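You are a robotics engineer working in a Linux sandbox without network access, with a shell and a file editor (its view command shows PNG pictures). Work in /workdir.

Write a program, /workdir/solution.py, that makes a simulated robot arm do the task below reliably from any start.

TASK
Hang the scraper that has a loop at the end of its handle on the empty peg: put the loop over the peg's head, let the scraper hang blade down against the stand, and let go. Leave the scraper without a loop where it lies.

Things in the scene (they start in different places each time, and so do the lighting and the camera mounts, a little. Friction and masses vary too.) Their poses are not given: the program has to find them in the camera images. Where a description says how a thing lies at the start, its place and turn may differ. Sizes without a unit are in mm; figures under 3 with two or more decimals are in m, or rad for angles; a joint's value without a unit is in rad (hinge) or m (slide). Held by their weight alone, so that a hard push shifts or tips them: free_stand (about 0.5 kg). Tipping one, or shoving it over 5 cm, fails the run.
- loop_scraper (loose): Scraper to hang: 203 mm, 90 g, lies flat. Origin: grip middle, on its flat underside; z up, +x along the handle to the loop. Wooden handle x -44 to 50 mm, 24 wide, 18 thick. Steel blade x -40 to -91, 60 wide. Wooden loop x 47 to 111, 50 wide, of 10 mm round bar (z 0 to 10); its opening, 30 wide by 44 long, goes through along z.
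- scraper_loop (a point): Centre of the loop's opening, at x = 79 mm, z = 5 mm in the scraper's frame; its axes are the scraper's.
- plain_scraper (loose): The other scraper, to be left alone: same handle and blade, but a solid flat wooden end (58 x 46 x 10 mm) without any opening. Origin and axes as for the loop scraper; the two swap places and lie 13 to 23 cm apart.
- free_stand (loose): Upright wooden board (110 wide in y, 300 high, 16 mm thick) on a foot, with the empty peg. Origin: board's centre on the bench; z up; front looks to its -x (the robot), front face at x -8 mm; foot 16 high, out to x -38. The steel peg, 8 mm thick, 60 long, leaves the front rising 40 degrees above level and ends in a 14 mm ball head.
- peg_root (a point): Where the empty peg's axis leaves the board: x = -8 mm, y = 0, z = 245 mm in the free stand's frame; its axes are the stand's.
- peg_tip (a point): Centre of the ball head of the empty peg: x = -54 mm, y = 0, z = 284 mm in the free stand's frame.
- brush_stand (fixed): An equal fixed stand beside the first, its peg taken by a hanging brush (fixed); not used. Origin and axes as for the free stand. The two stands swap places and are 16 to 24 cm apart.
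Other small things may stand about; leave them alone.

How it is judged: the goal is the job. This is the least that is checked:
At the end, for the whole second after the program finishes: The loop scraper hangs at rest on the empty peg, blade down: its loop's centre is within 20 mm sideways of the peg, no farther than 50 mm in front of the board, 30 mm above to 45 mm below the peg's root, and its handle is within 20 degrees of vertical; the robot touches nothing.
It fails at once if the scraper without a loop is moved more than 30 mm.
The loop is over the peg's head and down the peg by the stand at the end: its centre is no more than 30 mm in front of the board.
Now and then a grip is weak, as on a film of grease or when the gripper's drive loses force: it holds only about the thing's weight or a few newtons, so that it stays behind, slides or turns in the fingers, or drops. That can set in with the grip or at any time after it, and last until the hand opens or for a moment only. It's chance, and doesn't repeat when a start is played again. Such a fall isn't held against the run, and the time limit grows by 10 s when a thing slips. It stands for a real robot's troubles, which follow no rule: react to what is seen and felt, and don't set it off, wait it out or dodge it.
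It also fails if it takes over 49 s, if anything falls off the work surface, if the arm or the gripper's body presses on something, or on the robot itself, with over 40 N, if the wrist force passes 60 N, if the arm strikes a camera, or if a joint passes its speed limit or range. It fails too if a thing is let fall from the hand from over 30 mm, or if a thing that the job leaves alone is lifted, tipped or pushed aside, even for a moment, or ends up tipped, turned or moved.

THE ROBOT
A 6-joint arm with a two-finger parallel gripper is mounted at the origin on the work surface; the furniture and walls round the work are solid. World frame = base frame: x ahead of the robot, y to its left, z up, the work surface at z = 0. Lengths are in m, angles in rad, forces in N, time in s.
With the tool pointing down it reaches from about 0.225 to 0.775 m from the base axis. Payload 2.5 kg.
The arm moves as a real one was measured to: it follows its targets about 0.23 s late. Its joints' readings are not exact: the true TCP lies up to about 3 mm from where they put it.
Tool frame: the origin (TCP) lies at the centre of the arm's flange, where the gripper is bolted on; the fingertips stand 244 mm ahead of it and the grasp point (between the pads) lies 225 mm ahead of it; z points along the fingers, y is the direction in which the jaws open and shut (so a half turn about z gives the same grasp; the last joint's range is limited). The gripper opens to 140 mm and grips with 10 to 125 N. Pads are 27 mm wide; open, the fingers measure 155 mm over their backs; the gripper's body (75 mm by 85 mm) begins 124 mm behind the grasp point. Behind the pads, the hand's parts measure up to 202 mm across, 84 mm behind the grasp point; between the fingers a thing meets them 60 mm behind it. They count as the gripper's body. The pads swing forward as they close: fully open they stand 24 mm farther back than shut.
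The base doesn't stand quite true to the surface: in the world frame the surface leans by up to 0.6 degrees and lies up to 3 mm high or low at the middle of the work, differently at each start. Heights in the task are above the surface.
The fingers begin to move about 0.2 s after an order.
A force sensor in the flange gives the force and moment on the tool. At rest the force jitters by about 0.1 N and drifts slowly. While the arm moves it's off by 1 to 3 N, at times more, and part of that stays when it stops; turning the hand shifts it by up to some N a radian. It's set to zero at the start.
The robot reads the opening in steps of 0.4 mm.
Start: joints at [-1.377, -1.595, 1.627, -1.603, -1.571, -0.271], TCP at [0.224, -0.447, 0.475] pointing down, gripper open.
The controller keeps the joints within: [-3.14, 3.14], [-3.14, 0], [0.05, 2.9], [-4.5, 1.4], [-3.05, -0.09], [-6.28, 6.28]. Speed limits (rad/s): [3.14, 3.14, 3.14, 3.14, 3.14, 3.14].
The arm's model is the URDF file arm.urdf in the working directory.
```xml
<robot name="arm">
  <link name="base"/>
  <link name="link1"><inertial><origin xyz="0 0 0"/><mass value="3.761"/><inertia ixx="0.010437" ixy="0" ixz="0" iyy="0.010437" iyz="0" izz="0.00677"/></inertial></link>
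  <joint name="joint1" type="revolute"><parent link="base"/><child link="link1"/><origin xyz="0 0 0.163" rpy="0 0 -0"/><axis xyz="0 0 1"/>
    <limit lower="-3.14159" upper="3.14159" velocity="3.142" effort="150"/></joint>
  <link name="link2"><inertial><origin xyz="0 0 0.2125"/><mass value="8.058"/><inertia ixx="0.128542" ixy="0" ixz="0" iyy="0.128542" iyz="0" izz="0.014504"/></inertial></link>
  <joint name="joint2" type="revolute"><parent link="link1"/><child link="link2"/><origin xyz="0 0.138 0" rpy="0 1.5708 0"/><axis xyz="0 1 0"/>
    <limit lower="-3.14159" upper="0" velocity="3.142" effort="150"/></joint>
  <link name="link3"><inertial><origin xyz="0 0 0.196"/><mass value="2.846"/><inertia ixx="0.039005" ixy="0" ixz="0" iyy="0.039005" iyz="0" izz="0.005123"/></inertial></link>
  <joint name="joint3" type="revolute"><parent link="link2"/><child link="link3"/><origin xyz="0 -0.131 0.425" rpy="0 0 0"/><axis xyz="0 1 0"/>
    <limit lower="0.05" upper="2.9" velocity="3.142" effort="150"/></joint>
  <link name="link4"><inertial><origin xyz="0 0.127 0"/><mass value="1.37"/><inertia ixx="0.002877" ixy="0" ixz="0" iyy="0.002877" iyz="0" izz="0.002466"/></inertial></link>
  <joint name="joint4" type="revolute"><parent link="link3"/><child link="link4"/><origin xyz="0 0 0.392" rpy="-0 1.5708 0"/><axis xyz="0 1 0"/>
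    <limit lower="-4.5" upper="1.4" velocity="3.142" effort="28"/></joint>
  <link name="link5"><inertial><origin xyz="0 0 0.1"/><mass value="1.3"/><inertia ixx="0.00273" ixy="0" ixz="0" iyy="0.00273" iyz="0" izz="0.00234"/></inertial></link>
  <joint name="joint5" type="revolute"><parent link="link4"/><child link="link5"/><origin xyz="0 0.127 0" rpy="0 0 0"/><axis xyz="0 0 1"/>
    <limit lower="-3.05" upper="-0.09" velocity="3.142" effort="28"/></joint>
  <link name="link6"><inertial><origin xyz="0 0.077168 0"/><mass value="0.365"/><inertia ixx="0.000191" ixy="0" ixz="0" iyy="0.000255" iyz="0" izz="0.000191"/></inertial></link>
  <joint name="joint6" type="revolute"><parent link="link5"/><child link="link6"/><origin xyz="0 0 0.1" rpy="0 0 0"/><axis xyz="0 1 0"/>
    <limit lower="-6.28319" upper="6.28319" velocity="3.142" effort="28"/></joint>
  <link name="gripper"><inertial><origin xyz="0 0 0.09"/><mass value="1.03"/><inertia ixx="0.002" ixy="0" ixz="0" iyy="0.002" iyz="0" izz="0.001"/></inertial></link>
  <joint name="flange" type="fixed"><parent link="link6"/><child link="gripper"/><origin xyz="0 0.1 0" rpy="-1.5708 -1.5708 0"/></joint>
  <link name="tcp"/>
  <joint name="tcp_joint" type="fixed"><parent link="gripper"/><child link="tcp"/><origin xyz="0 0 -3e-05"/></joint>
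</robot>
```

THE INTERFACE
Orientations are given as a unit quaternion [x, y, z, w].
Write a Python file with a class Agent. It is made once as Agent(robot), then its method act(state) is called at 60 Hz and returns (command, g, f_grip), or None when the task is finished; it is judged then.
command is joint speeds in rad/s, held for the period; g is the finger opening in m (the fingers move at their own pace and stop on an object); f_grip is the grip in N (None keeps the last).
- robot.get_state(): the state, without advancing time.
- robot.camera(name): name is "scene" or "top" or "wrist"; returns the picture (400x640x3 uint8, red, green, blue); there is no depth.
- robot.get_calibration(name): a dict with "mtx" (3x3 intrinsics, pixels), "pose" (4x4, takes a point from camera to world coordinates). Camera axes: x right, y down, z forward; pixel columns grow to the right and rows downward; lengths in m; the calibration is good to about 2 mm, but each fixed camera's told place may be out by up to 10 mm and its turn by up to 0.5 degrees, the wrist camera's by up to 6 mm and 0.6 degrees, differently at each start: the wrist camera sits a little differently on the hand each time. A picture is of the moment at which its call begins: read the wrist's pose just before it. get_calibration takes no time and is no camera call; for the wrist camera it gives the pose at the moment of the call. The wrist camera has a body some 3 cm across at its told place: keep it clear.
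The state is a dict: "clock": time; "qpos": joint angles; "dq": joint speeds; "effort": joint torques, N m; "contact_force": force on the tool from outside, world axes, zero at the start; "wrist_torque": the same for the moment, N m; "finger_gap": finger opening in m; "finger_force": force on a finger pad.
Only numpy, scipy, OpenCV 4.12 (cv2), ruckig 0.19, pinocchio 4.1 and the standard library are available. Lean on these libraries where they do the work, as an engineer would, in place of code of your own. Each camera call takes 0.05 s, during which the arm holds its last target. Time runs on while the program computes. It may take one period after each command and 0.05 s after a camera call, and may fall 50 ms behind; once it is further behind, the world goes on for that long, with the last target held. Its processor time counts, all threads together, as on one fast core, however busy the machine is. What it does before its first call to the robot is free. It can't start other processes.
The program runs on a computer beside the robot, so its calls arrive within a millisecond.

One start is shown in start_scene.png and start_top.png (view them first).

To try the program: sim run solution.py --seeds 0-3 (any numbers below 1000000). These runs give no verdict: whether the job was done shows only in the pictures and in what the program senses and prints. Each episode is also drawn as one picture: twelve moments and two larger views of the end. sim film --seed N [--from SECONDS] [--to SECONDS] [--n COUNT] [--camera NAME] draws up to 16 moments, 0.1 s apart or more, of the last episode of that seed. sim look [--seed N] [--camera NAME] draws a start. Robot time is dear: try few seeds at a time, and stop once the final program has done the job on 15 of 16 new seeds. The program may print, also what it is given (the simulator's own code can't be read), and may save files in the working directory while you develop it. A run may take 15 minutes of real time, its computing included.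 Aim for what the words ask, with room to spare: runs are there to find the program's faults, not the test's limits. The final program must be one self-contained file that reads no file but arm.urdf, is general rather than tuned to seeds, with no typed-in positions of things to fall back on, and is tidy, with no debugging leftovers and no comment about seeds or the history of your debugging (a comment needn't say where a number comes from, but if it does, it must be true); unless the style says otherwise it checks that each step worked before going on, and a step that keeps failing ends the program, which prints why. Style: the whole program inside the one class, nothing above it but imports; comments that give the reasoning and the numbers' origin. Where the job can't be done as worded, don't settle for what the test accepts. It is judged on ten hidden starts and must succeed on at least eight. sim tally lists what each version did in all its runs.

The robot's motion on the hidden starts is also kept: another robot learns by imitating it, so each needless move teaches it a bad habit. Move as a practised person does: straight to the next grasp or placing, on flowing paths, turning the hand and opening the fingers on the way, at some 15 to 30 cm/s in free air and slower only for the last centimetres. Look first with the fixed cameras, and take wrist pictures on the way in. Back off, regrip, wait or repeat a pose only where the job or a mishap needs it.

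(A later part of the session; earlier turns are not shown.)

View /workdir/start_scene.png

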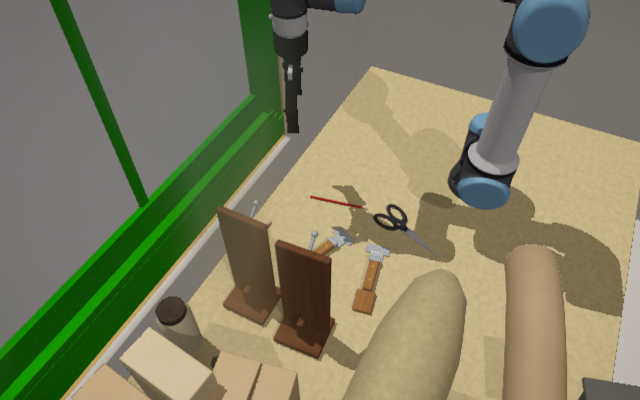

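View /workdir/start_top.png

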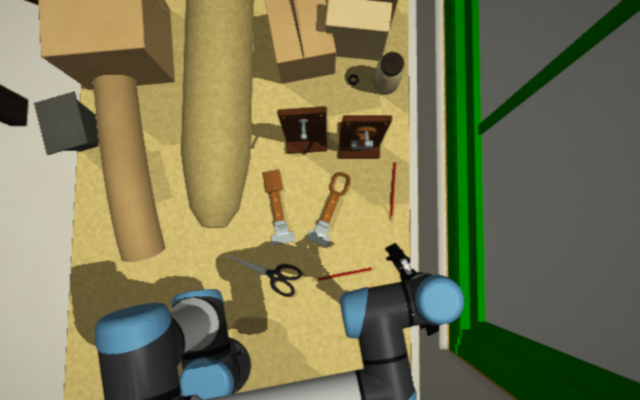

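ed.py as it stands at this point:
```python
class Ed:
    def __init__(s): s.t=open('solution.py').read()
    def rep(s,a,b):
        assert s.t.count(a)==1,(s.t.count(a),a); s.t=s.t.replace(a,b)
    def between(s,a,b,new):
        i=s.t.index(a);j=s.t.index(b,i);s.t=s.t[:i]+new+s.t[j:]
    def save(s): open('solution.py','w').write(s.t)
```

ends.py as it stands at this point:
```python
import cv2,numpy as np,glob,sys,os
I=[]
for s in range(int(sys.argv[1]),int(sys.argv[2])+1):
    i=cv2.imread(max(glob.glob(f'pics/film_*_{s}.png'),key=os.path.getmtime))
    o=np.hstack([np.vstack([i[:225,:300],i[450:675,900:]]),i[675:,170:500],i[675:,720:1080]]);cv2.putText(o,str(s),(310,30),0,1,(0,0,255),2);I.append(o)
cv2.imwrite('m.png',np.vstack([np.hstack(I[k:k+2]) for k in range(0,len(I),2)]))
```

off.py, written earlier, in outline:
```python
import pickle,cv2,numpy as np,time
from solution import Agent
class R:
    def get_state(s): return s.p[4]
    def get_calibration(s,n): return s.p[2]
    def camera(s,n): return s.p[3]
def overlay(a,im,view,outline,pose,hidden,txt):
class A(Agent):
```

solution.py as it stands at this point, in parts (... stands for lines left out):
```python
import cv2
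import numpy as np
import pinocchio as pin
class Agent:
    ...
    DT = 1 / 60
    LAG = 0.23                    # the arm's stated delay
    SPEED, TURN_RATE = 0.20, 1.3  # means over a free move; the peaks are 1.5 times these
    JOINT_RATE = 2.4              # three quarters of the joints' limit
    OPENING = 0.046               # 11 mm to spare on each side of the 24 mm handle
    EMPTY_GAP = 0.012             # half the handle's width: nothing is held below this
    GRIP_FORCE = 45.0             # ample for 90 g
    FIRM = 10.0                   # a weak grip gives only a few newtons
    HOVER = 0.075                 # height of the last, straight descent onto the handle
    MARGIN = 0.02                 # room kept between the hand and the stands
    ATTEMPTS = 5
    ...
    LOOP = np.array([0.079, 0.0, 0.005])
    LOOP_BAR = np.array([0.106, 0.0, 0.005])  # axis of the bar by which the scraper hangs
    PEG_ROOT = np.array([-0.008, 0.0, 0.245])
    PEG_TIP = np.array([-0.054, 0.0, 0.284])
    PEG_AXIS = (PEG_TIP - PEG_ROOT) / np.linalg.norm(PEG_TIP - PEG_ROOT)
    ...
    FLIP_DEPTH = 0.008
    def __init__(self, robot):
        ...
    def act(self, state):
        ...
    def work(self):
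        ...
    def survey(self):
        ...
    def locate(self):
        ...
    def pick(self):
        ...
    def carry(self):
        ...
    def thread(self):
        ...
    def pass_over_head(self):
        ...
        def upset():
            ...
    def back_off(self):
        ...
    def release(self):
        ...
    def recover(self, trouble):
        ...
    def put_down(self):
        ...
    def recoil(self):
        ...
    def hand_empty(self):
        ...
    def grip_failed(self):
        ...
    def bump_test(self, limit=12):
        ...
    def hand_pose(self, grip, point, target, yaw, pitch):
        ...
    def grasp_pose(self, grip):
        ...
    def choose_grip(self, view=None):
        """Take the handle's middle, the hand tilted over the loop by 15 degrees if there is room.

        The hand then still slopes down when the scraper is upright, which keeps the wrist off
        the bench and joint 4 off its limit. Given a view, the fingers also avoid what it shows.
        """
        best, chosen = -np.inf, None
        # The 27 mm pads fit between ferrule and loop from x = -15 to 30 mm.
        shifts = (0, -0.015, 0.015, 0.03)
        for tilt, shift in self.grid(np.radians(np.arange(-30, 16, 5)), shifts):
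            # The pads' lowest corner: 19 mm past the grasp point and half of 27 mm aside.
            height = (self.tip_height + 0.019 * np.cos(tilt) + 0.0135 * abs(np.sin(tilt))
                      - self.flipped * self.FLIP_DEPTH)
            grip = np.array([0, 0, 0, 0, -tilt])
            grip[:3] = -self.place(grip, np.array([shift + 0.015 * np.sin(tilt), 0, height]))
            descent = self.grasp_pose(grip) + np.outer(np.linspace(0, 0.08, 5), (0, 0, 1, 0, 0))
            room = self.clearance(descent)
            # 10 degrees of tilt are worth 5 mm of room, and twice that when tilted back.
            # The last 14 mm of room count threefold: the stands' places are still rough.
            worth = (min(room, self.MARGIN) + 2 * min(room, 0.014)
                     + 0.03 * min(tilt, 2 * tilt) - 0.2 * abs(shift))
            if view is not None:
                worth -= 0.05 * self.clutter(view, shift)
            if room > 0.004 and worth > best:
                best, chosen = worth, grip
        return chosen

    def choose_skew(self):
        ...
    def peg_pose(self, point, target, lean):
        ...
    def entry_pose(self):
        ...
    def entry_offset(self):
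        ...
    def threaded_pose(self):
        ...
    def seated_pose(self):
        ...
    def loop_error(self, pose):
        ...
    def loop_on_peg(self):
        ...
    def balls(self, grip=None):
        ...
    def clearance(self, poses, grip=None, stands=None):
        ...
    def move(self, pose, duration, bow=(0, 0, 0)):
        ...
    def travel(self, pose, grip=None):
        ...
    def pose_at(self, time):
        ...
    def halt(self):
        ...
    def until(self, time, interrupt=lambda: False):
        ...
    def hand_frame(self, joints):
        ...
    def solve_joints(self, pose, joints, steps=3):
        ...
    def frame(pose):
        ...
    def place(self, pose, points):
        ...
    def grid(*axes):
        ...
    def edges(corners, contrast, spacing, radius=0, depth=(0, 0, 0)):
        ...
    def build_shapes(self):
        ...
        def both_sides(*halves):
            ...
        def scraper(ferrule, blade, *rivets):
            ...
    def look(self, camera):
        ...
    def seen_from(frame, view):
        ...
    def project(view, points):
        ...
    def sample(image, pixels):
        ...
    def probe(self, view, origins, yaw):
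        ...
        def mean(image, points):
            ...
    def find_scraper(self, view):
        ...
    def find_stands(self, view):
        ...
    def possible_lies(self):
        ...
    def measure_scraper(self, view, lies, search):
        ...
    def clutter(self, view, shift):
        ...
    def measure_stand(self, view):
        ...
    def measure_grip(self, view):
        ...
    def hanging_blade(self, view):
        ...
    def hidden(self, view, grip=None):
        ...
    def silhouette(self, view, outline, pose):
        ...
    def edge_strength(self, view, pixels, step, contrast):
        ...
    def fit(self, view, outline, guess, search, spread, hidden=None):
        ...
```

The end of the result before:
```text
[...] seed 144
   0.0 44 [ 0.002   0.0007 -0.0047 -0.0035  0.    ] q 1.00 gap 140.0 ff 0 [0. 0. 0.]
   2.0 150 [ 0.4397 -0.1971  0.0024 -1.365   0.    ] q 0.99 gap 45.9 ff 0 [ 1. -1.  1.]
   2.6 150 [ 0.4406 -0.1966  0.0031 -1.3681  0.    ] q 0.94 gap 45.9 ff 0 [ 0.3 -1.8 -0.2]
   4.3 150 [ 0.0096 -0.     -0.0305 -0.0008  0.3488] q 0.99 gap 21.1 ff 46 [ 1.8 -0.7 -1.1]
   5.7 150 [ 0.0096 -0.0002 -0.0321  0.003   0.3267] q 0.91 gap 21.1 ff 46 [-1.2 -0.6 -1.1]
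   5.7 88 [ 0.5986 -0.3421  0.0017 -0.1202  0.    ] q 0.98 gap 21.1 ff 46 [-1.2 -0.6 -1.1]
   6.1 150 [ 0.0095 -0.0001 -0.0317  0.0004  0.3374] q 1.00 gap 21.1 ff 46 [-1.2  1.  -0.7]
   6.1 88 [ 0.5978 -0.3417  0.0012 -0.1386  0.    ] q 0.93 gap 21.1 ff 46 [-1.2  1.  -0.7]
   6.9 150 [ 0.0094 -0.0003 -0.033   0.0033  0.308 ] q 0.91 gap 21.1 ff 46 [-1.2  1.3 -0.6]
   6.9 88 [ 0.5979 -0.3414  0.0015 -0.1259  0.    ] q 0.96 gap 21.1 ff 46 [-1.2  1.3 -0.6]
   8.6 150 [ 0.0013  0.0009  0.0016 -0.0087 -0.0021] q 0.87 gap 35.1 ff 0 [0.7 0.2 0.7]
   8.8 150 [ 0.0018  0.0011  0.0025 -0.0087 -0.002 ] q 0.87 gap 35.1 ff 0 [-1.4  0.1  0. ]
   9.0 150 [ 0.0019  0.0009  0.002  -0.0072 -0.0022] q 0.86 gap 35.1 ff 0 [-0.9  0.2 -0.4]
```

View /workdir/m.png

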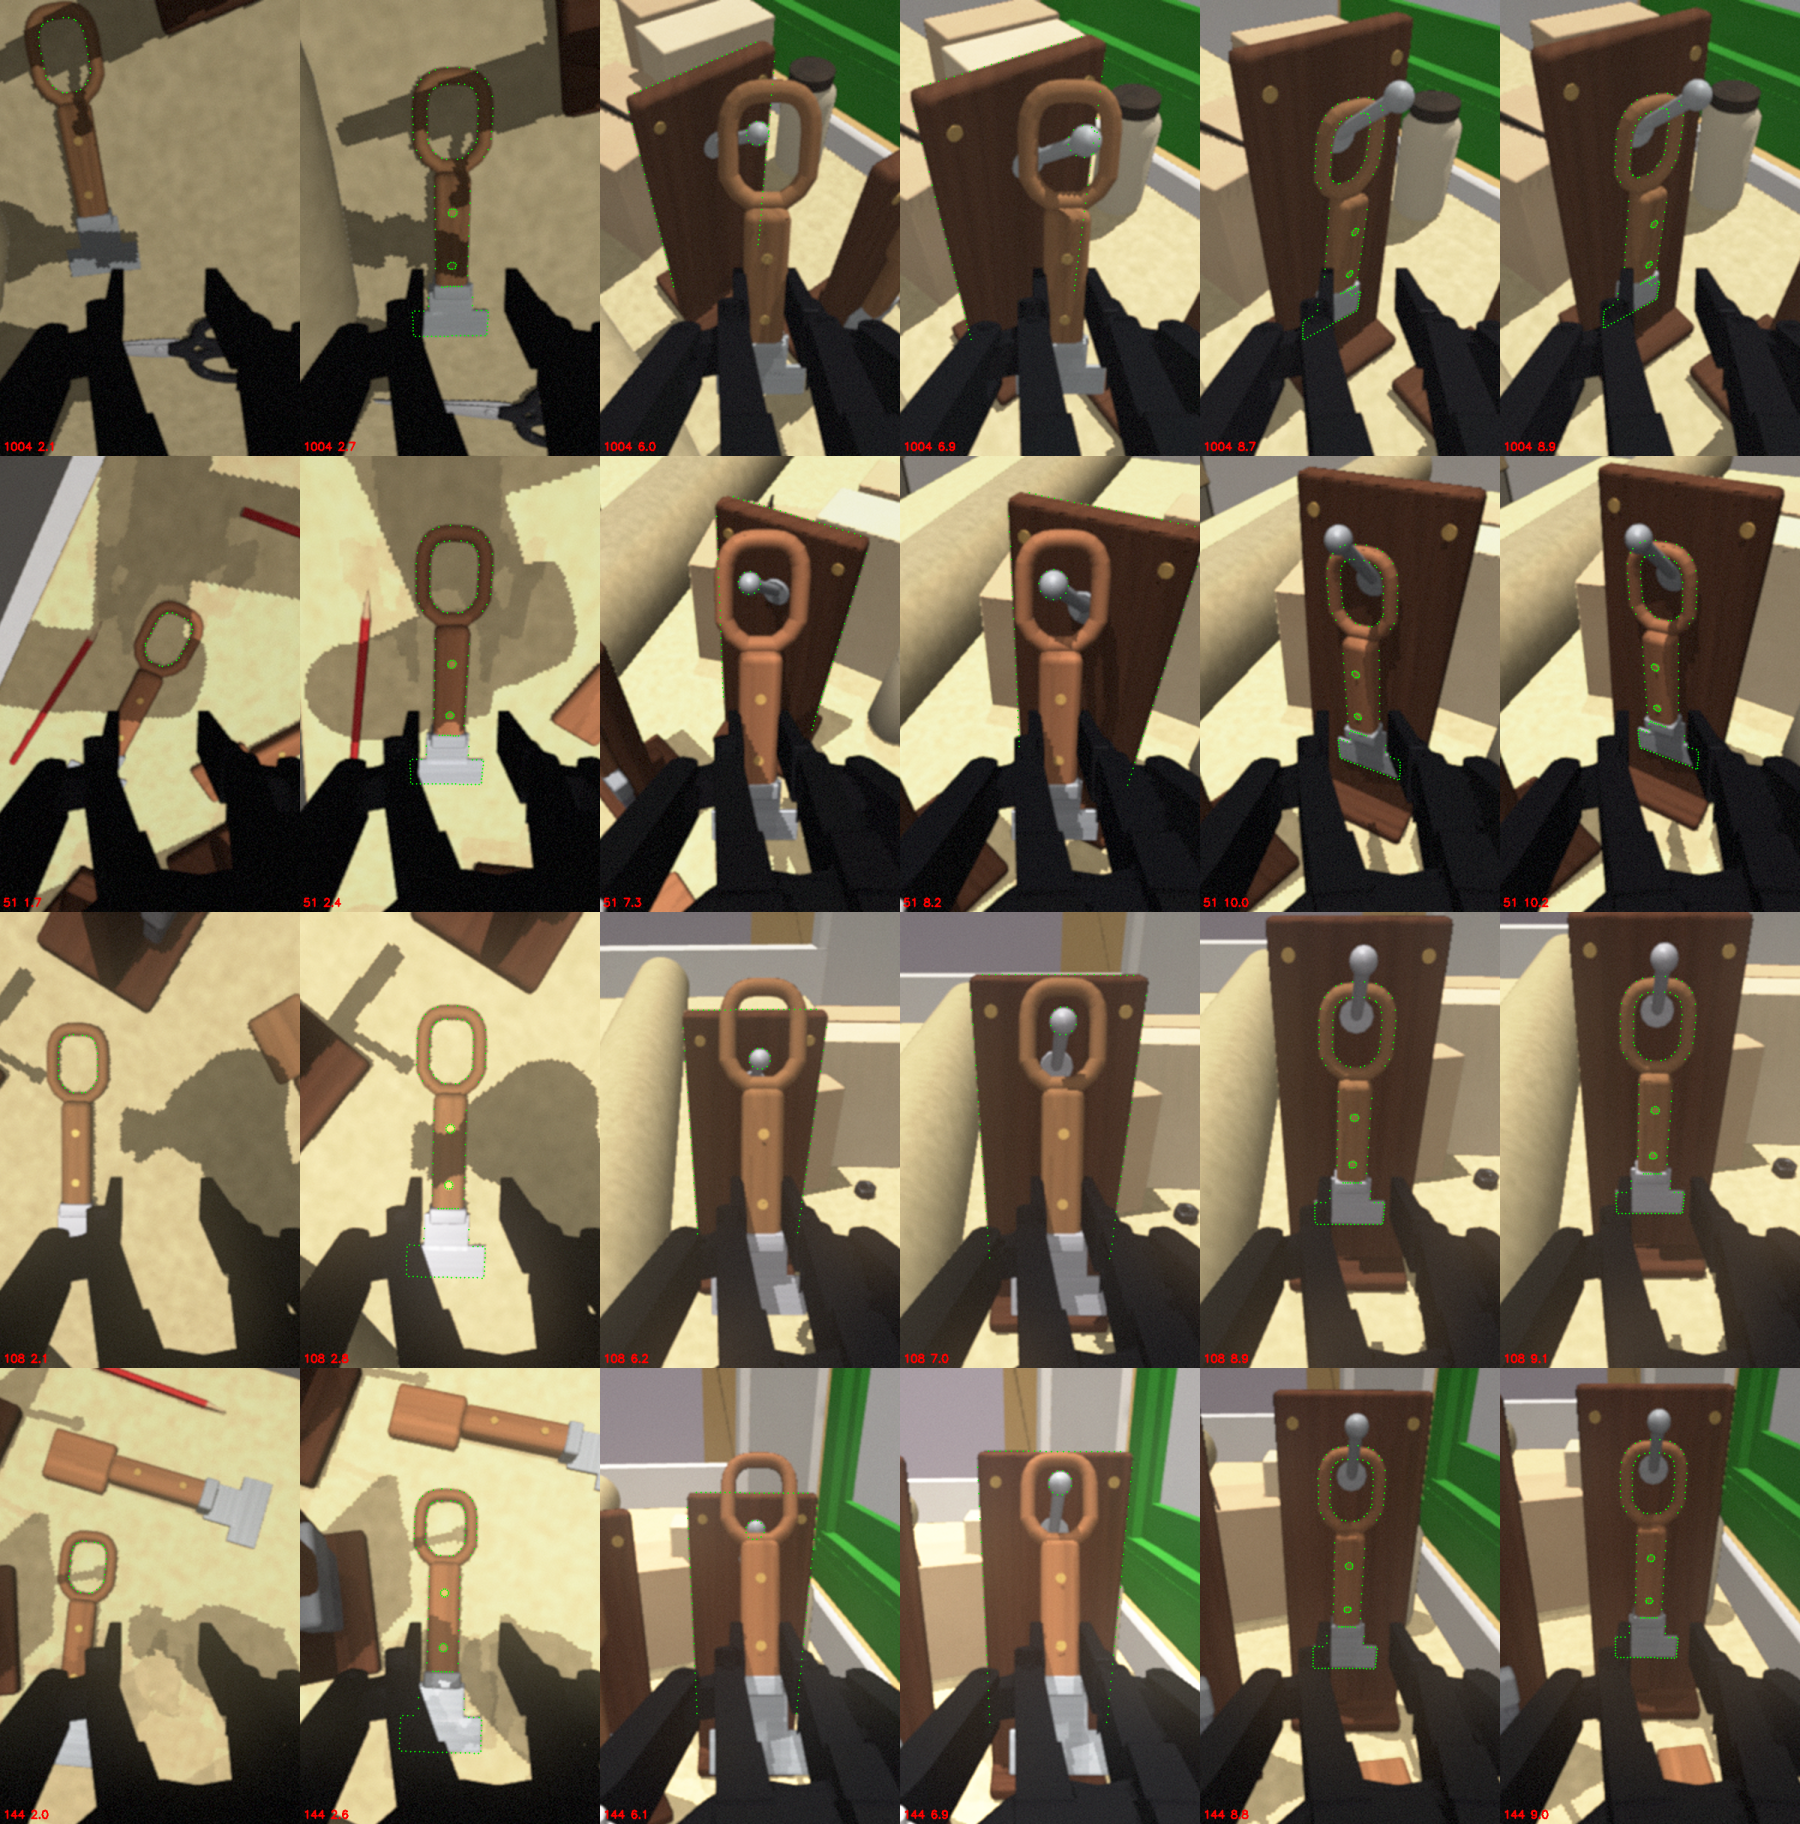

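```bash
cd /workdir; python3 - <<'E'
from ed import Ed
e=Ed()
e.rep("        for tilt, shift in self.grid(np.radians(np.arange(-30, 16, 5)), shifts):","""        # A tilt of more than 20 degrees back only serves to fetch a fallen scraper into the open.
        tilts = np.radians(np.arange(-20 if self.first_place is None else -30, 16, 5))
        for tilt, shift in self.grid(tilts, shifts):""")
e.save()
E
md5sum solution.py; sim run solution.py --seeds 2000-2007 | sed 's/(forces smoothed.*limit)//' | grep -v drawn; python3 ends.py 2000 2007
```

View /workdir/m.png

```text
6e4623ea62d672c6a29fdaeaa68d39b3  solution.py
seed 2000: ran (11.61 s, 0.16 s of it while the program computed)
  peaks : {'wrist_N': 8.29, 'joint_speed': 0.6}
  printed:
    The scraper hangs on the peg.
seed 2001: ran (10.3 s, 0.08 s of it while the program computed)
  peaks : {'wrist_N': 14.04, 'joint_speed': 0.35}
  printed:
    The scraper hangs on the peg.
seed 2002: ran (10.03 s, 0.1 s of it while the program computed)
  peaks : {'wrist_N': 8.52, 'joint_speed': 0.41}
  printed:
    The scraper hangs on the peg.
seed 2003: ran (10.32 s, 0.12 s of it while the program computed)
  peaks : {'wrist_N': 12.55, 'joint_speed': 0.52}
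  printed:
    The scraper hangs on the peg.
seed 2004: ran (10.15 s)
  peaks : {'wrist_N': 13.29, 'joint_speed': 0.38}
  printed:
    The scraper hangs on the peg.
seed 2005: ran (1.97 s, 0.32 s of it while the program computed)
  peaks : {'wrist_N': 0.02, 'joint_speed': 0.0}
  printed:
    0.0 s: the brush stand blocks the way to the peg
    0.0 s: the brush stand blocks the way to the peg
    0.0 s: the brush stand blocks the way to the peg
    0.0 s: the brush stand blocks the way to the peg
    0.0 s: the brush stand blocks the way to the peg
    Giving up after 5 attempts: the brush stand blocks the way to the peg
seed 2006: ran (11.15 s, 0.05 s of it while the program computed)
  peaks : {'wrist_N': 10.13, 'joint_speed': 0.51}
  printed:
    The scraper hangs on the peg.
seed 2007: ran (10.35 s, 0.07 s of it while the program computed)
  peaks : {'wrist_N': 7.73, 'joint_speed': 0.48}
  printed:
    The scraper hangs on the peg.
8 run
Traceback (most recent call last):
  File "/workdir/ends.py", line 4, in <module>
    i=cv2.imread(max(glob.glob(f'pics/film_*_{s}.png'),key=os.path.getmtime))
                 ~~~^^^^^^^^^^^^^^^^^^^^^^^^^^^^^^^^^^^^^^^^^^^^^^^^^^^^^^^^
ValueError: max() iterable argument is empty
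```

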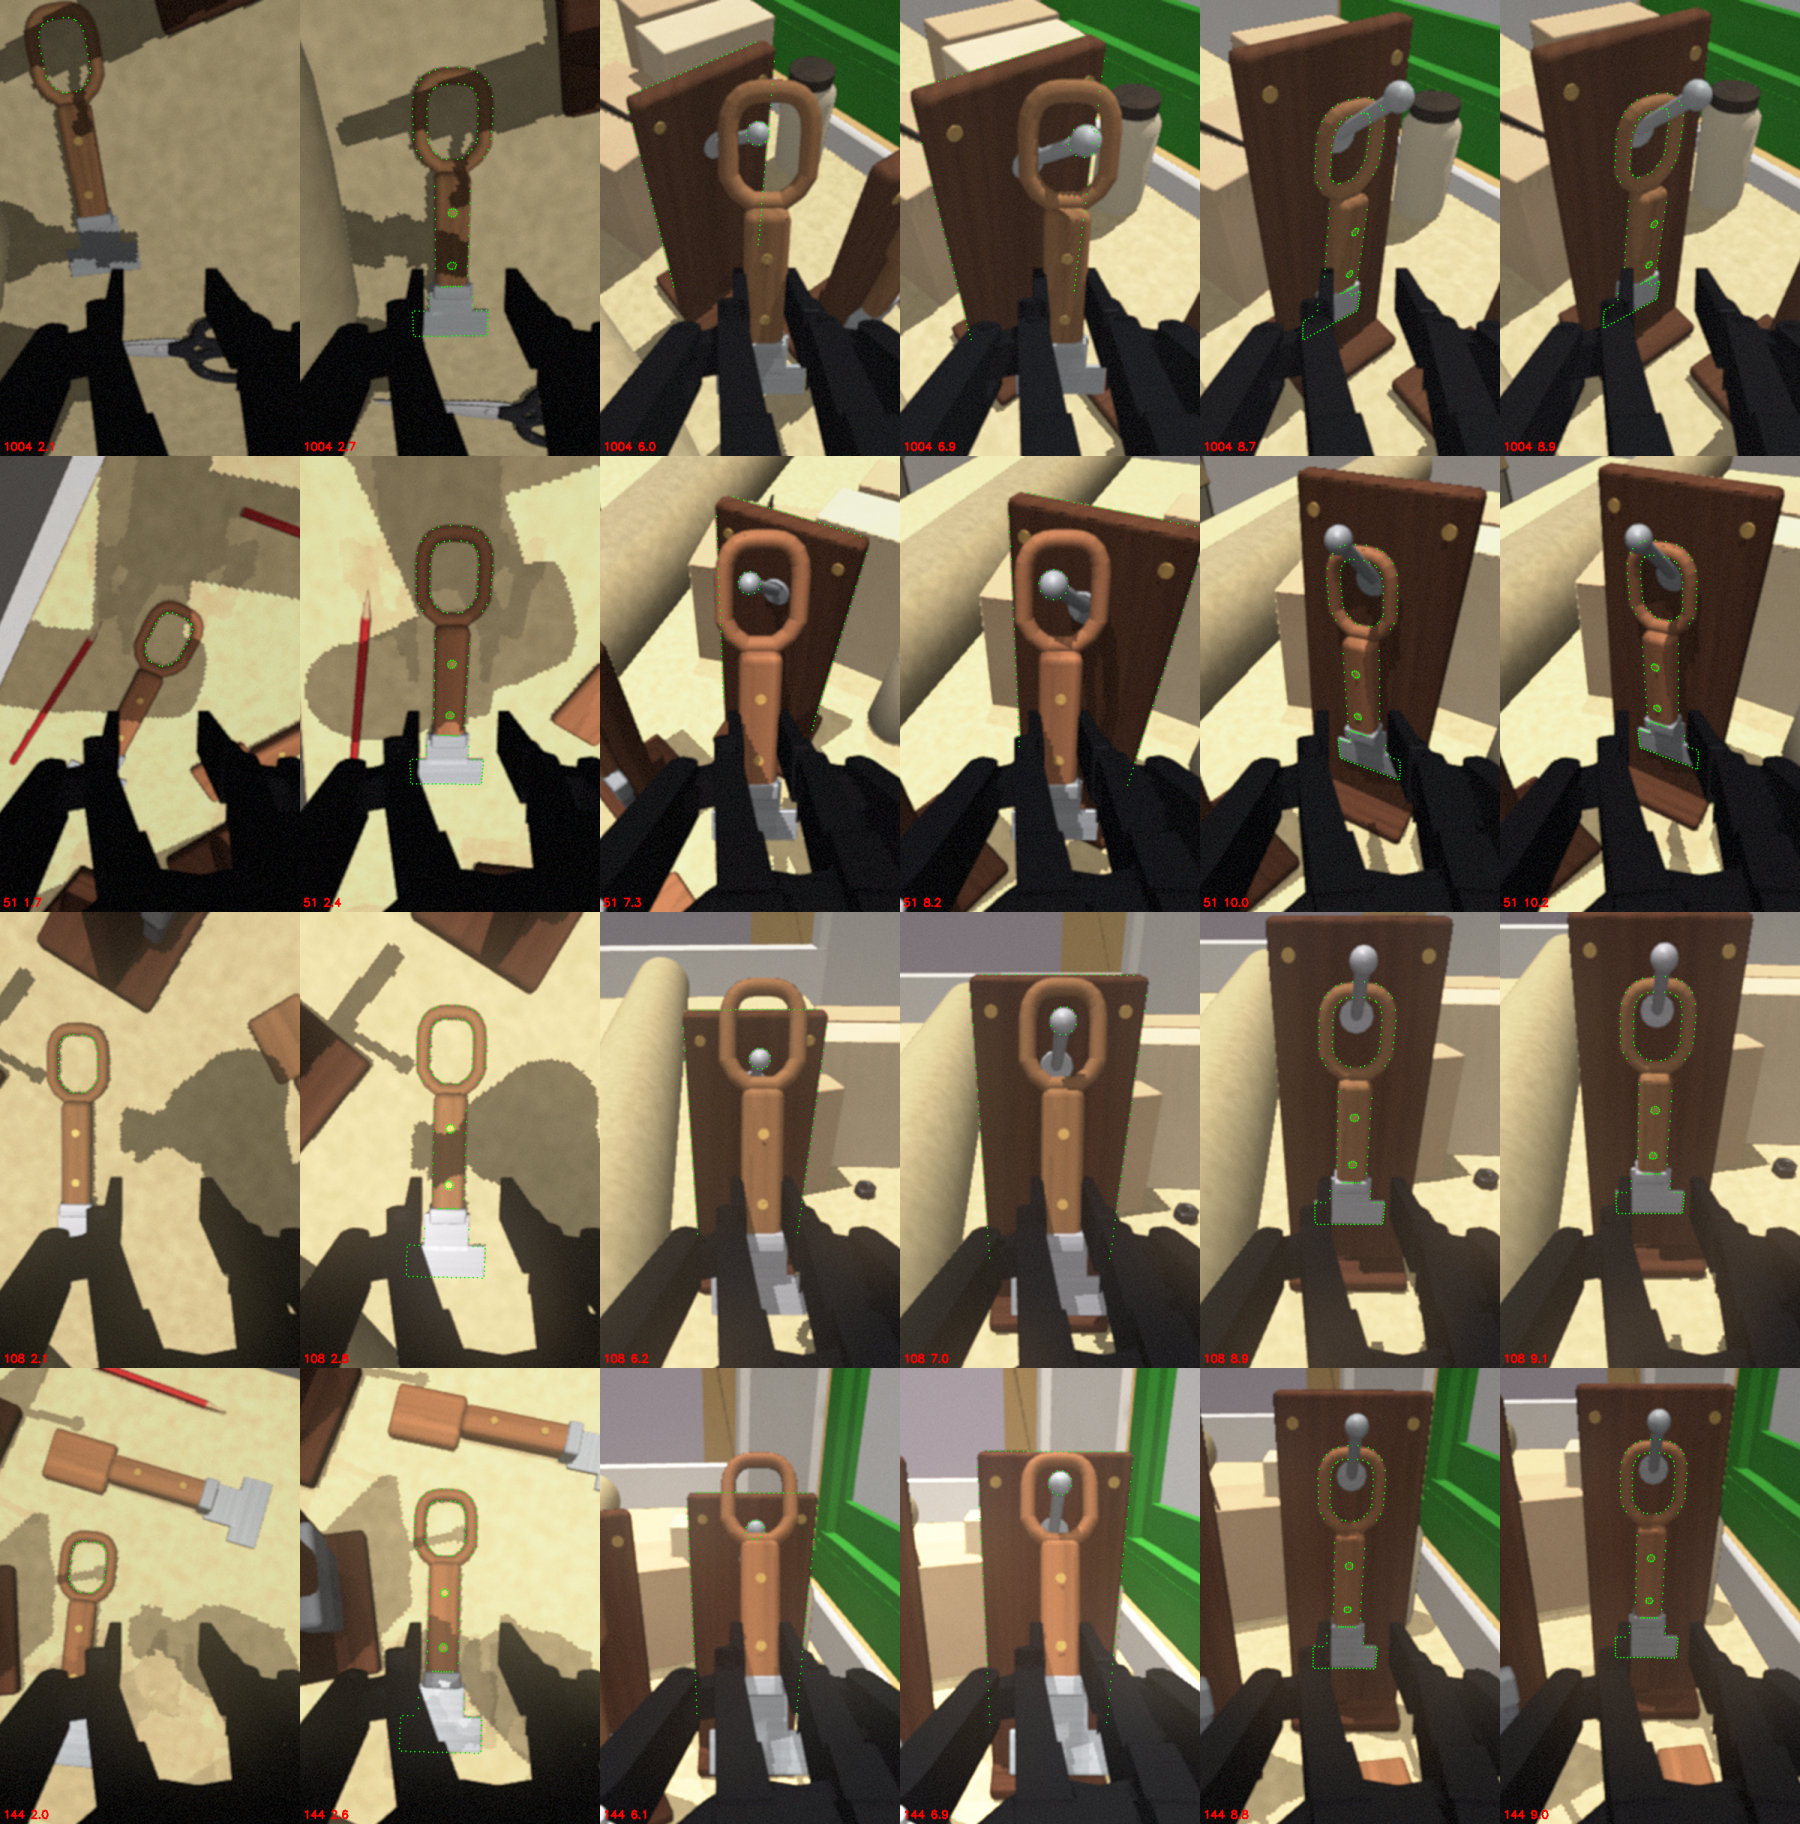

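```bash
cd /workdir; f=$(sim look --seed 2005 --camera top | cut -d' ' -f2); cp $f data/top176.png; python3 - <<'E'
import cv2,numpy as np
i=np.zeros((1125,1200,3),np.uint8);i[675:,720:1080]=cv2.resize(cv2.imread('data/top176.png')[60:285,235:415],(360,450));cv2.imwrite('pics/film_start_2005.png',i)
from off import *
c=pickle.load(open('data/s3.pkl','rb'))['top'][0];r=R();r.p=(0,0,c,cv2.imread('data/top176.png')[:,:,::-1].copy(),0);a=Agent(r);v=a.look('top');print(a.find_stands(v),a.find_scraper(v))
E
python3 ends.py 2000 2007; rm pics/film_start_2005.png
```

View /workdir/m.png

```text
[[ 0.6799 -0.2354  0.      0.0698  0.    ]
 [ 0.5317 -0.2596  0.      0.      0.    ]] (array([ 0.444 , -0.164 ,  0.    ,  1.1345,  0.    ]), np.float32(0.99763536))
```

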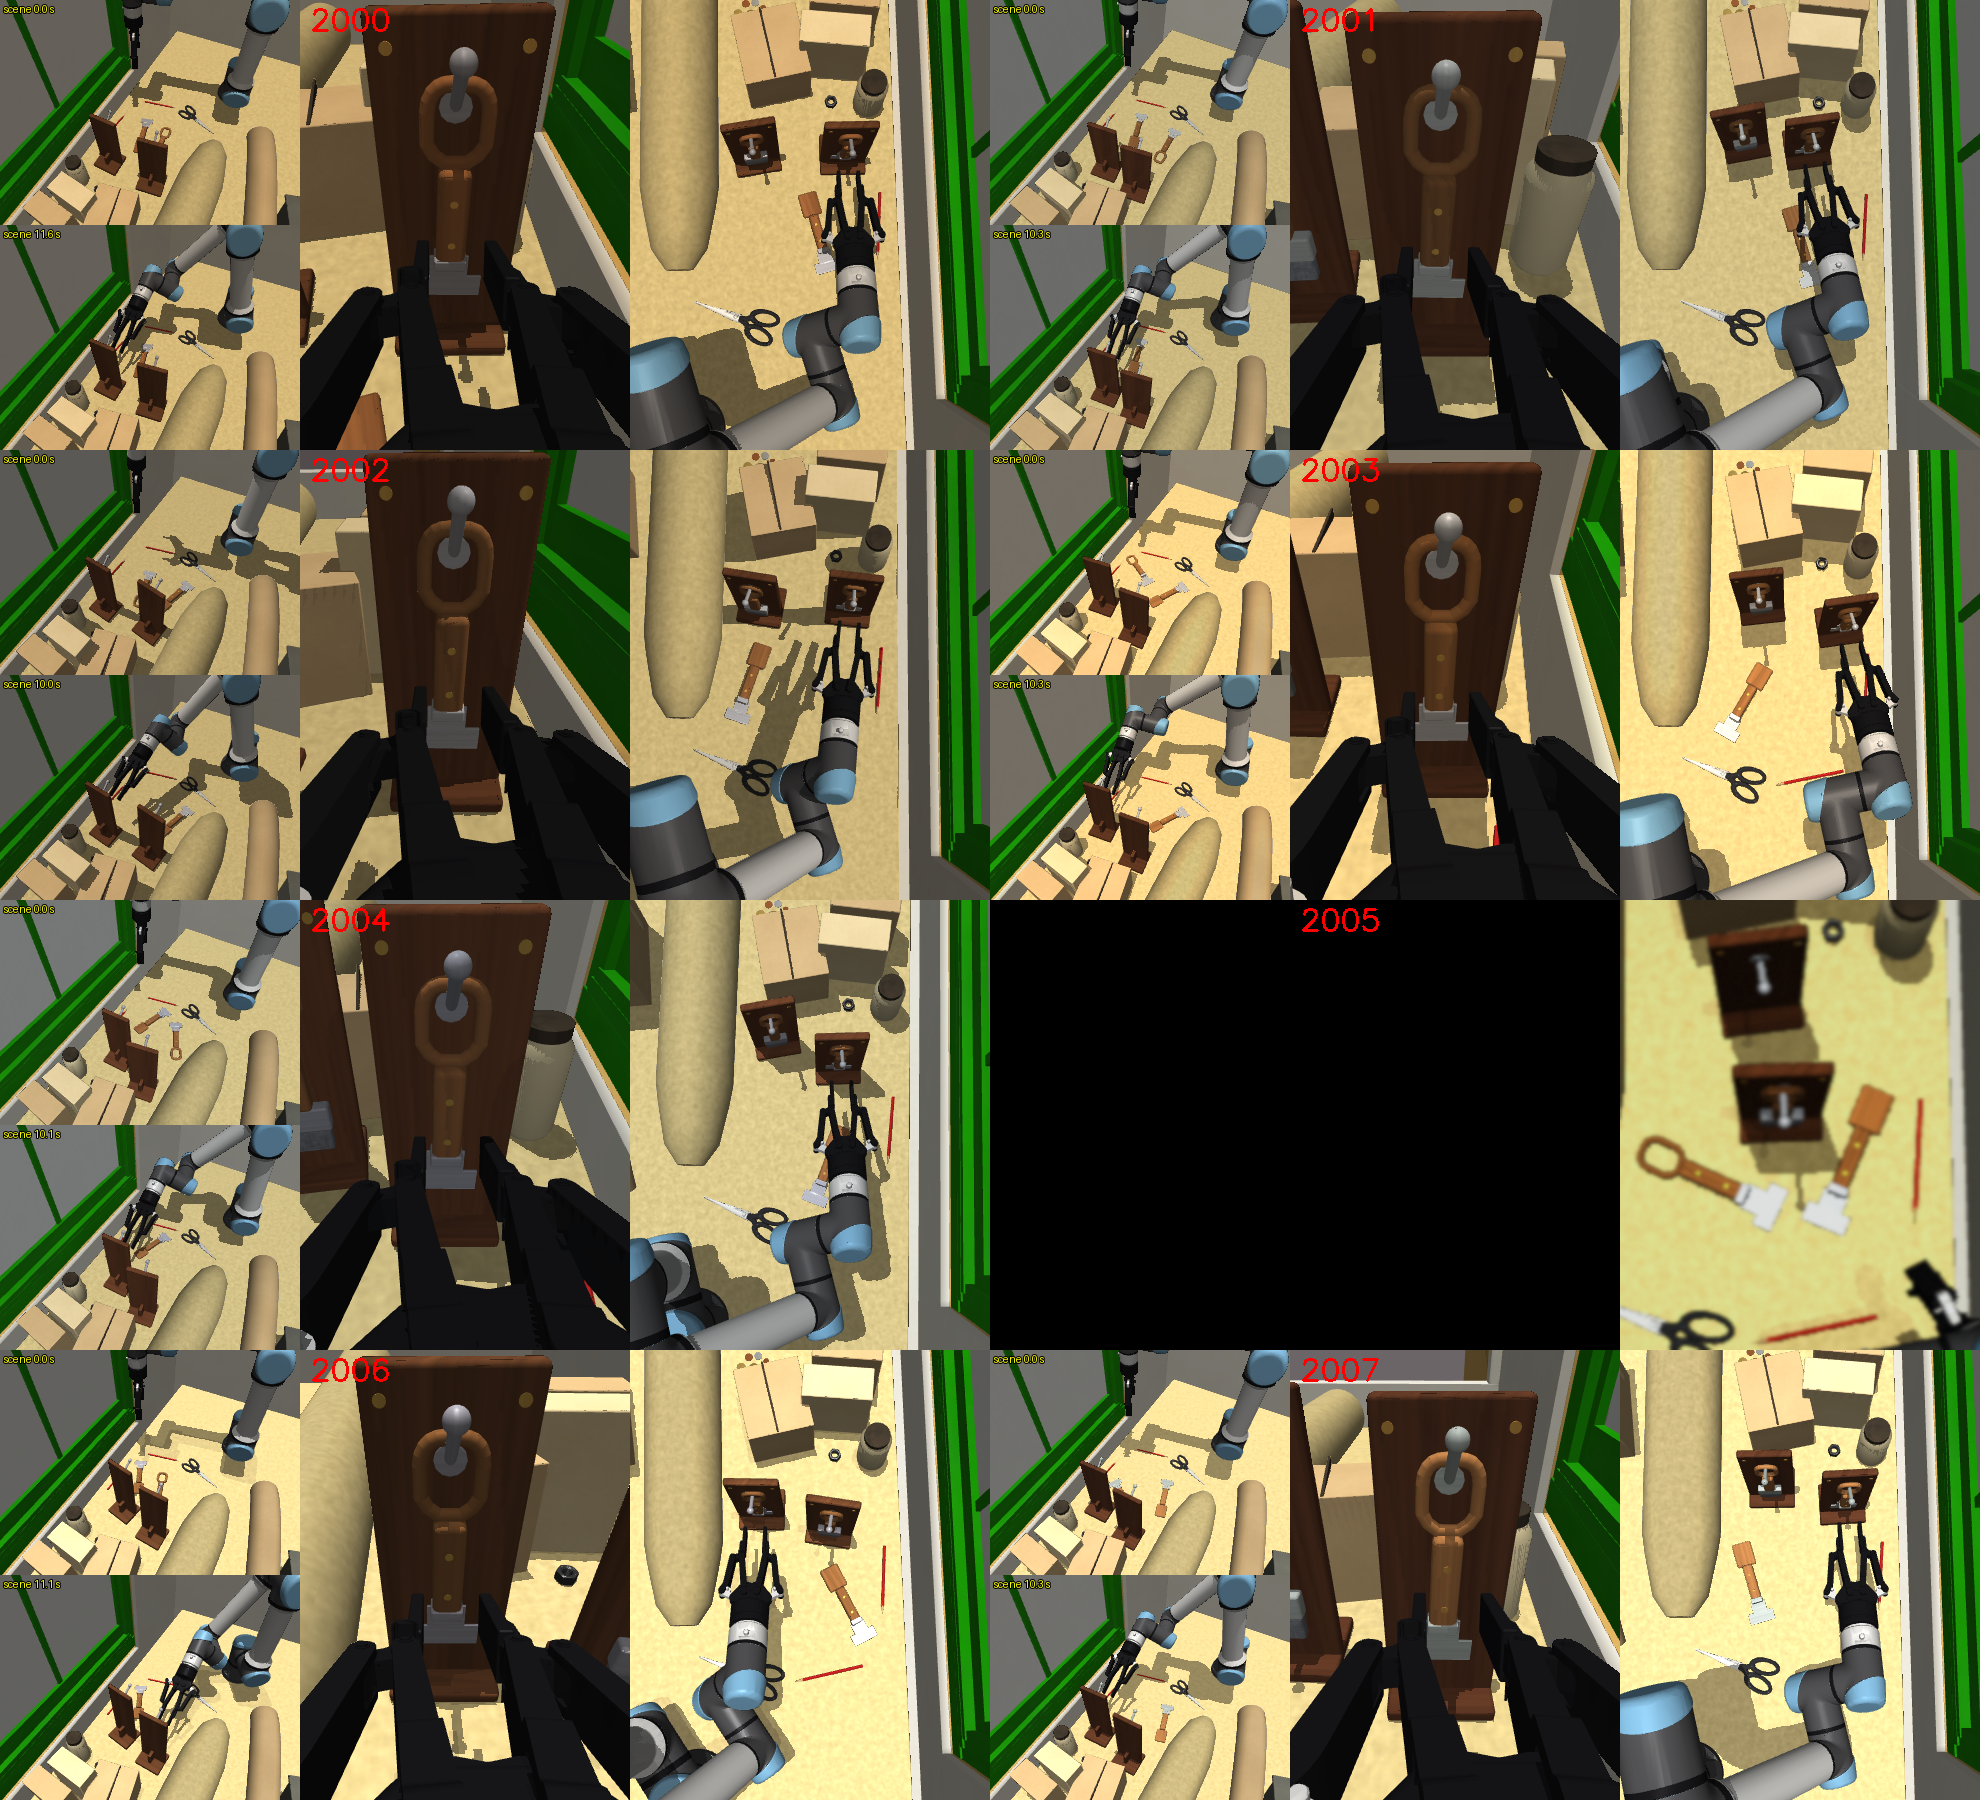

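```bash
cd /workdir; sim run solution.py --seeds 2008-2015 | sed 's/(forces smoothed.*limit)//' | grep -v drawn; python3 ends.py 2008 2015; md5sum solution.py; sim tally | tail -4
```

View /workdir/m.png

```text
seed 2008: ran (10.12 s, 0.08 s of it while the program computed)
  peaks : {'wrist_N': 8.46, 'joint_speed': 0.46}
  printed:
    6.1 s: a slip or a misalignment; stopping to look
    The scraper hangs on the peg.
seed 2009: ran (10.06 s, 0.06 s of it while the program computed)
  peaks : {'wrist_N': 10.65, 'joint_speed': 0.38}
  printed:
    The scraper hangs on the peg.
seed 2010: ran (10.88 s)
  peaks : {'wrist_N': 10.28, 'joint_speed': 0.46}
  printed:
    The scraper hangs on the peg.
seed 2011: ran (11.42 s)
  peaks : {'wrist_N': 7.23, 'joint_speed': 0.59}
  printed:
    The scraper hangs on the peg.
seed 2012: ran (10.05 s, 0.05 s of it while the program computed)
  peaks : {'wrist_N': 12.42, 'joint_speed': 0.41}
  printed:
    The scraper hangs on the peg.
seed 2013: ran (10.22 s, 0.06 s of it while the program computed)
  peaks : {'wrist_N': 13.46, 'joint_speed': 0.43}
  printed:
    The scraper hangs on the peg.
seed 2014: ran (11.57 s, 0.09 s of it while the program computed)
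  peaks : {'wrist_N': 6.85, 'joint_speed': 0.43}
  printed:
    The scraper hangs on the peg.
seed 2015: ran (10.92 s)
  peaks : {'wrist_N': 10.42, 'joint_speed': 0.59}
  printed:
    The scraper hangs on the peg.
8 run
6e4623ea62d672c6a29fdaeaa68d39b3  solution.py
version 20, dev.py: 1 runs, on seeds 51; peak wrist force 8 N, highest fall 2 mm, largest shift of a thing to be left alone 0 mm
version 21, dev.py: 1 runs, on seeds 108; peak wrist force 9 N, highest fall 2 mm, largest shift of a thing to be left alone 0 mm
version 22, dev.py: 1 runs, on seeds 144; peak wrist force 8 N, highest fall 1 mm, largest shift of a thing to be left alone 0 mm
version 23, solution.py as it stands: 16 runs, on seeds 2000-2015; peak wrist force 14 N, highest fall 2 mm, largest shift of a thing to be left alone 0 mm
```

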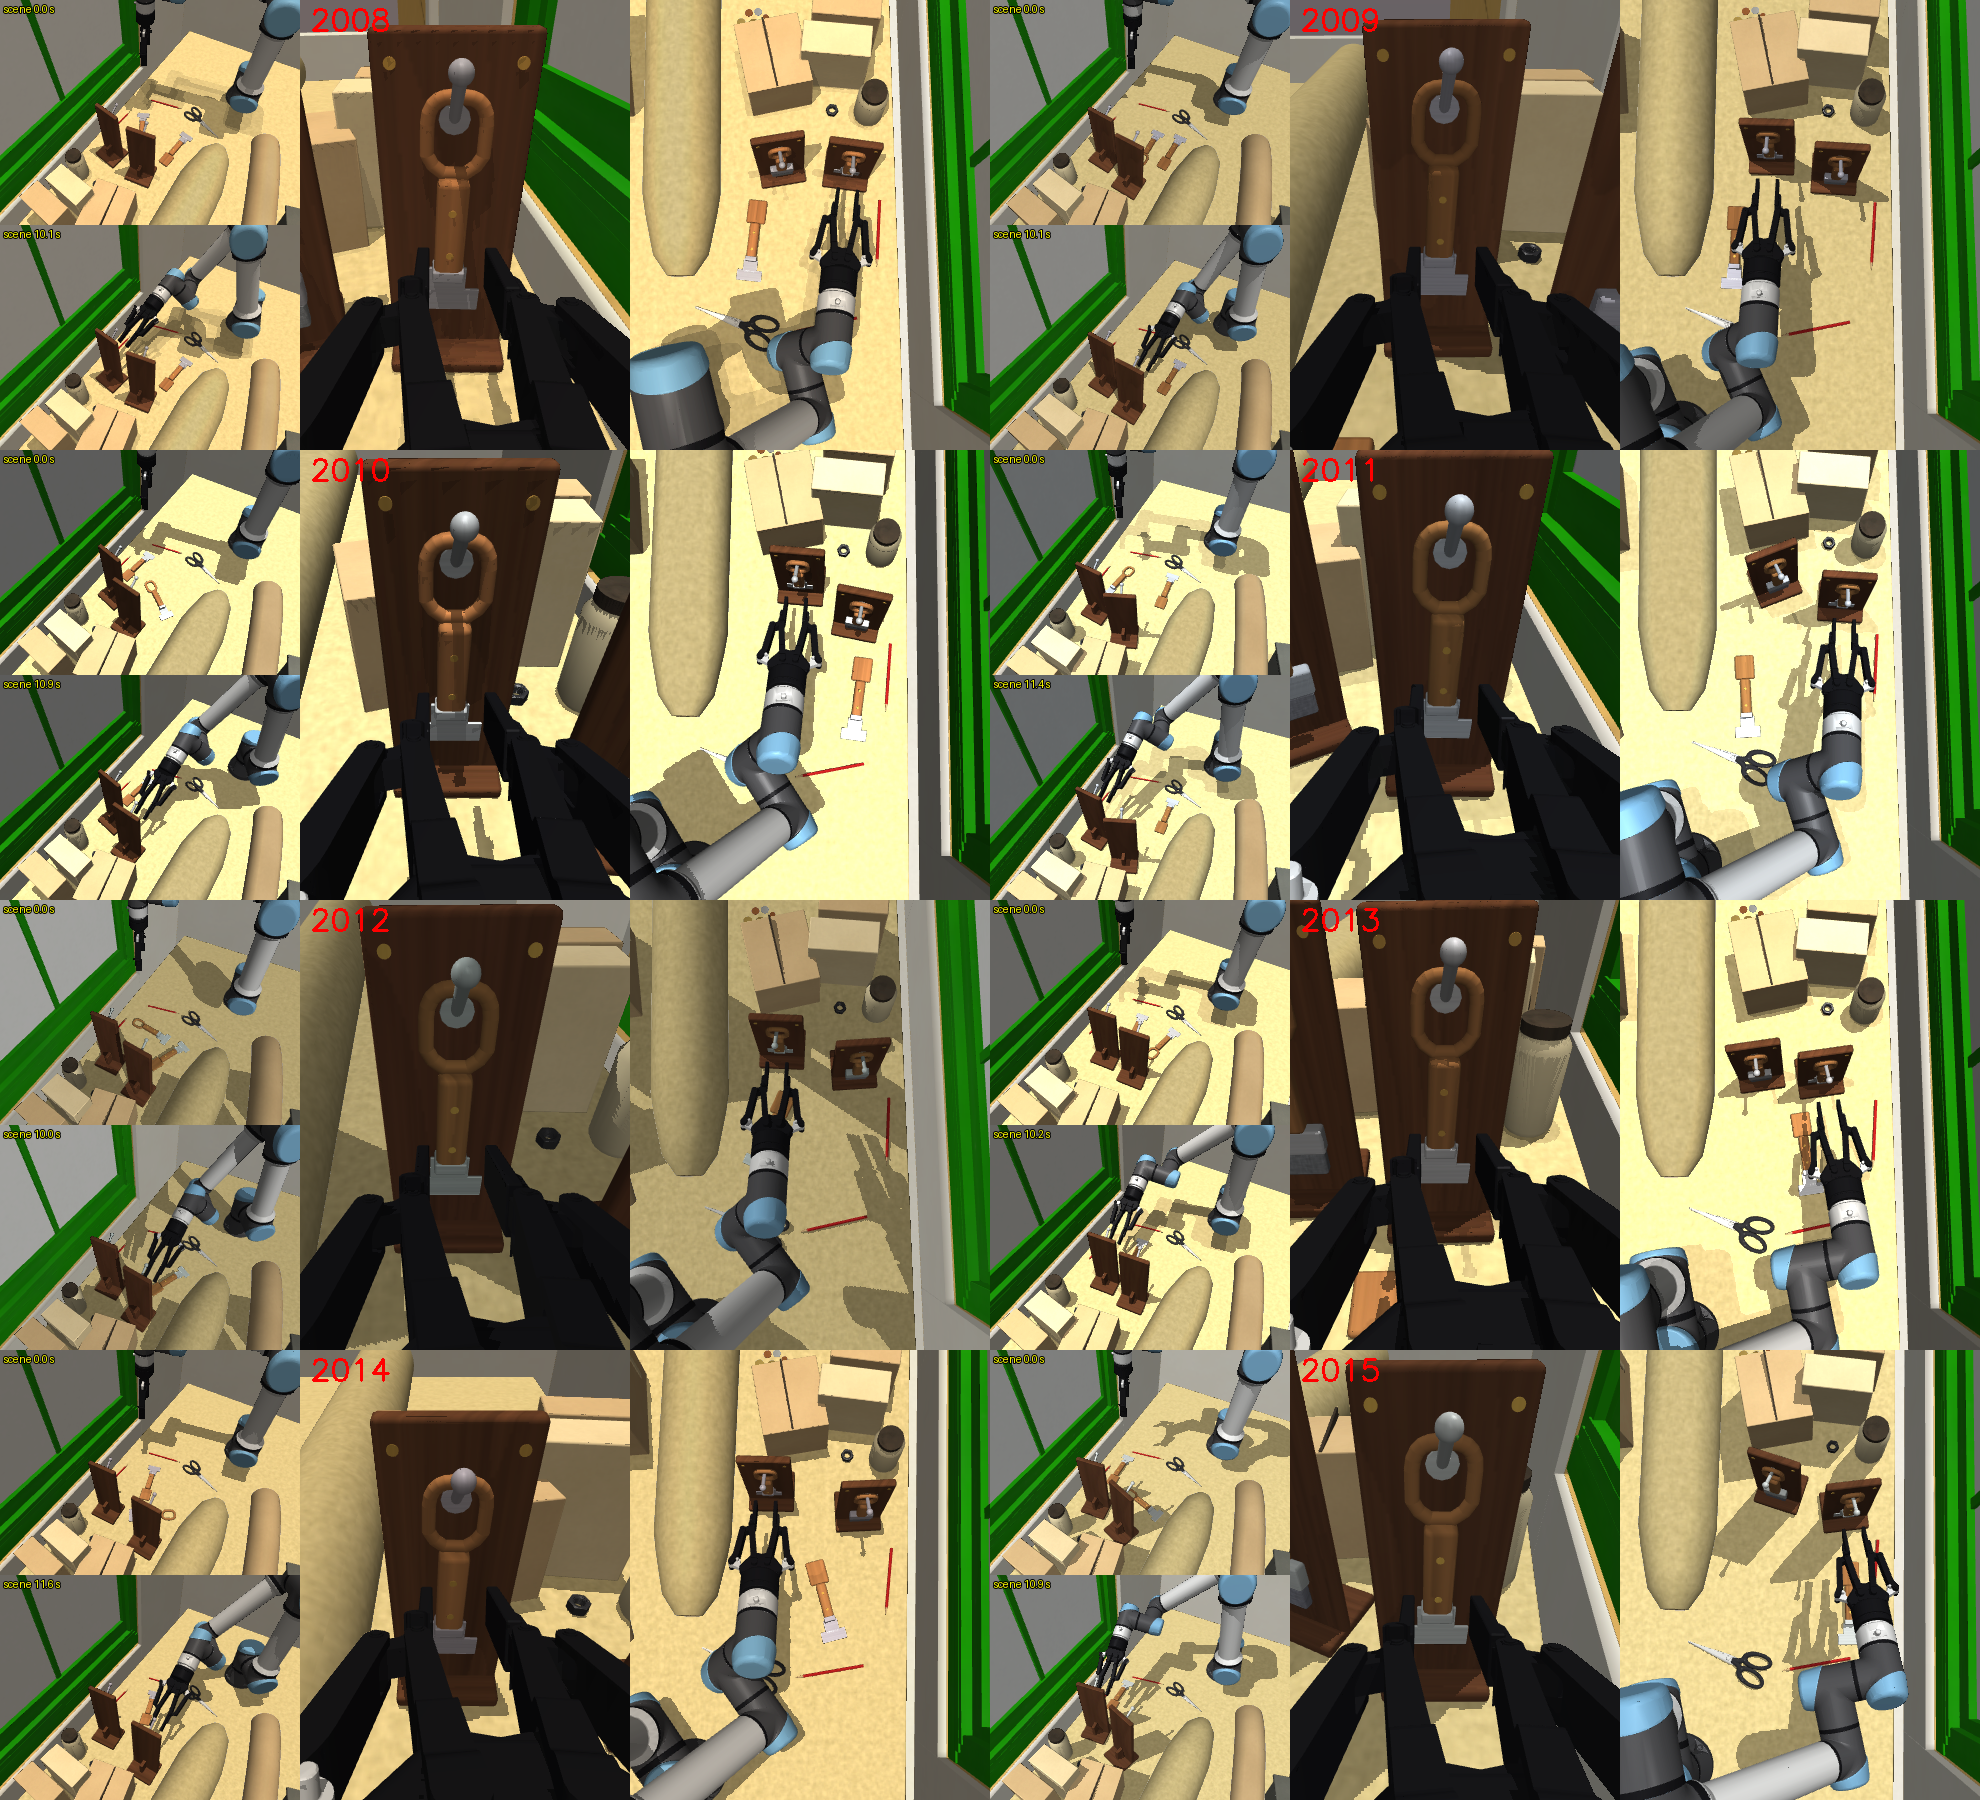

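```bash
cd /workdir; sim tally; grep -n -i 'seed\|pickle\|debug\|open(' solution.py; grep -n '^[a-zA-Z]' solution.py
```

```text
versions 1-11: 18 runs
version 12, dev.py: 1 runs, on seeds 32; peak wrist force 11 N, highest fall 92 mm, largest shift of a thing to be left alone 35 mm
version 13, dev.py: 1 runs, on seeds 12; peak wrist force 10 N, highest fall 113 mm, largest shift of a thing to be left alone 2 mm
version 14, dev.py: 1 runs, on seeds 7; peak wrist force 8 N, highest fall 99 mm, largest shift of a thing to be left alone 11 mm
version 15, dev.py: 1 runs, on seeds 17; peak wrist force 14 N, highest fall 2 mm, largest shift of a thing to be left alone 0 mm
version 16, dev.py: 1 runs, on seeds 23; peak wrist force 11 N, highest fall 1 mm, largest shift of a thing to be left alone 0 mm
version 17, solution.py: 8 runs, on seeds 1000-1007; peak wrist force 41 N, highest fall 2 mm, largest shift of a thing to be left alone 0 mm
version 18, dev.py: 1 runs, on seeds 1004; peak wrist force 41 N, highest fall 1 mm, largest shift of a thing to be left alone 0 mm
version 19, dev.py: 1 runs, on seeds 1004; peak wrist force 14 N, highest fall 3 mm, largest shift of a thing to be left alone 0 mm
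version 20, dev.py: 1 runs, on seeds 51; peak wrist force 8 N, highest fall 2 mm, largest shift of a thing to be left alone 0 mm
version 21, dev.py: 1 runs, on seeds 108; peak wrist force 9 N, highest fall 2 mm, largest shift of a thing to be left alone 0 mm
version 22, dev.py: 1 runs, on seeds 144; peak wrist force 8 N, highest fall 1 mm, largest shift of a thing to be left alone 0 mm
version 23, solution.py as it stands: 16 runs, on seeds 2000-2015; peak wrist force 14 N, highest fall 2 mm, largest shift of a thing to be left alone 0 mm
1:import cv2
2:import numpy as np
3:import pinocchio as pin
6:class Agent:
```

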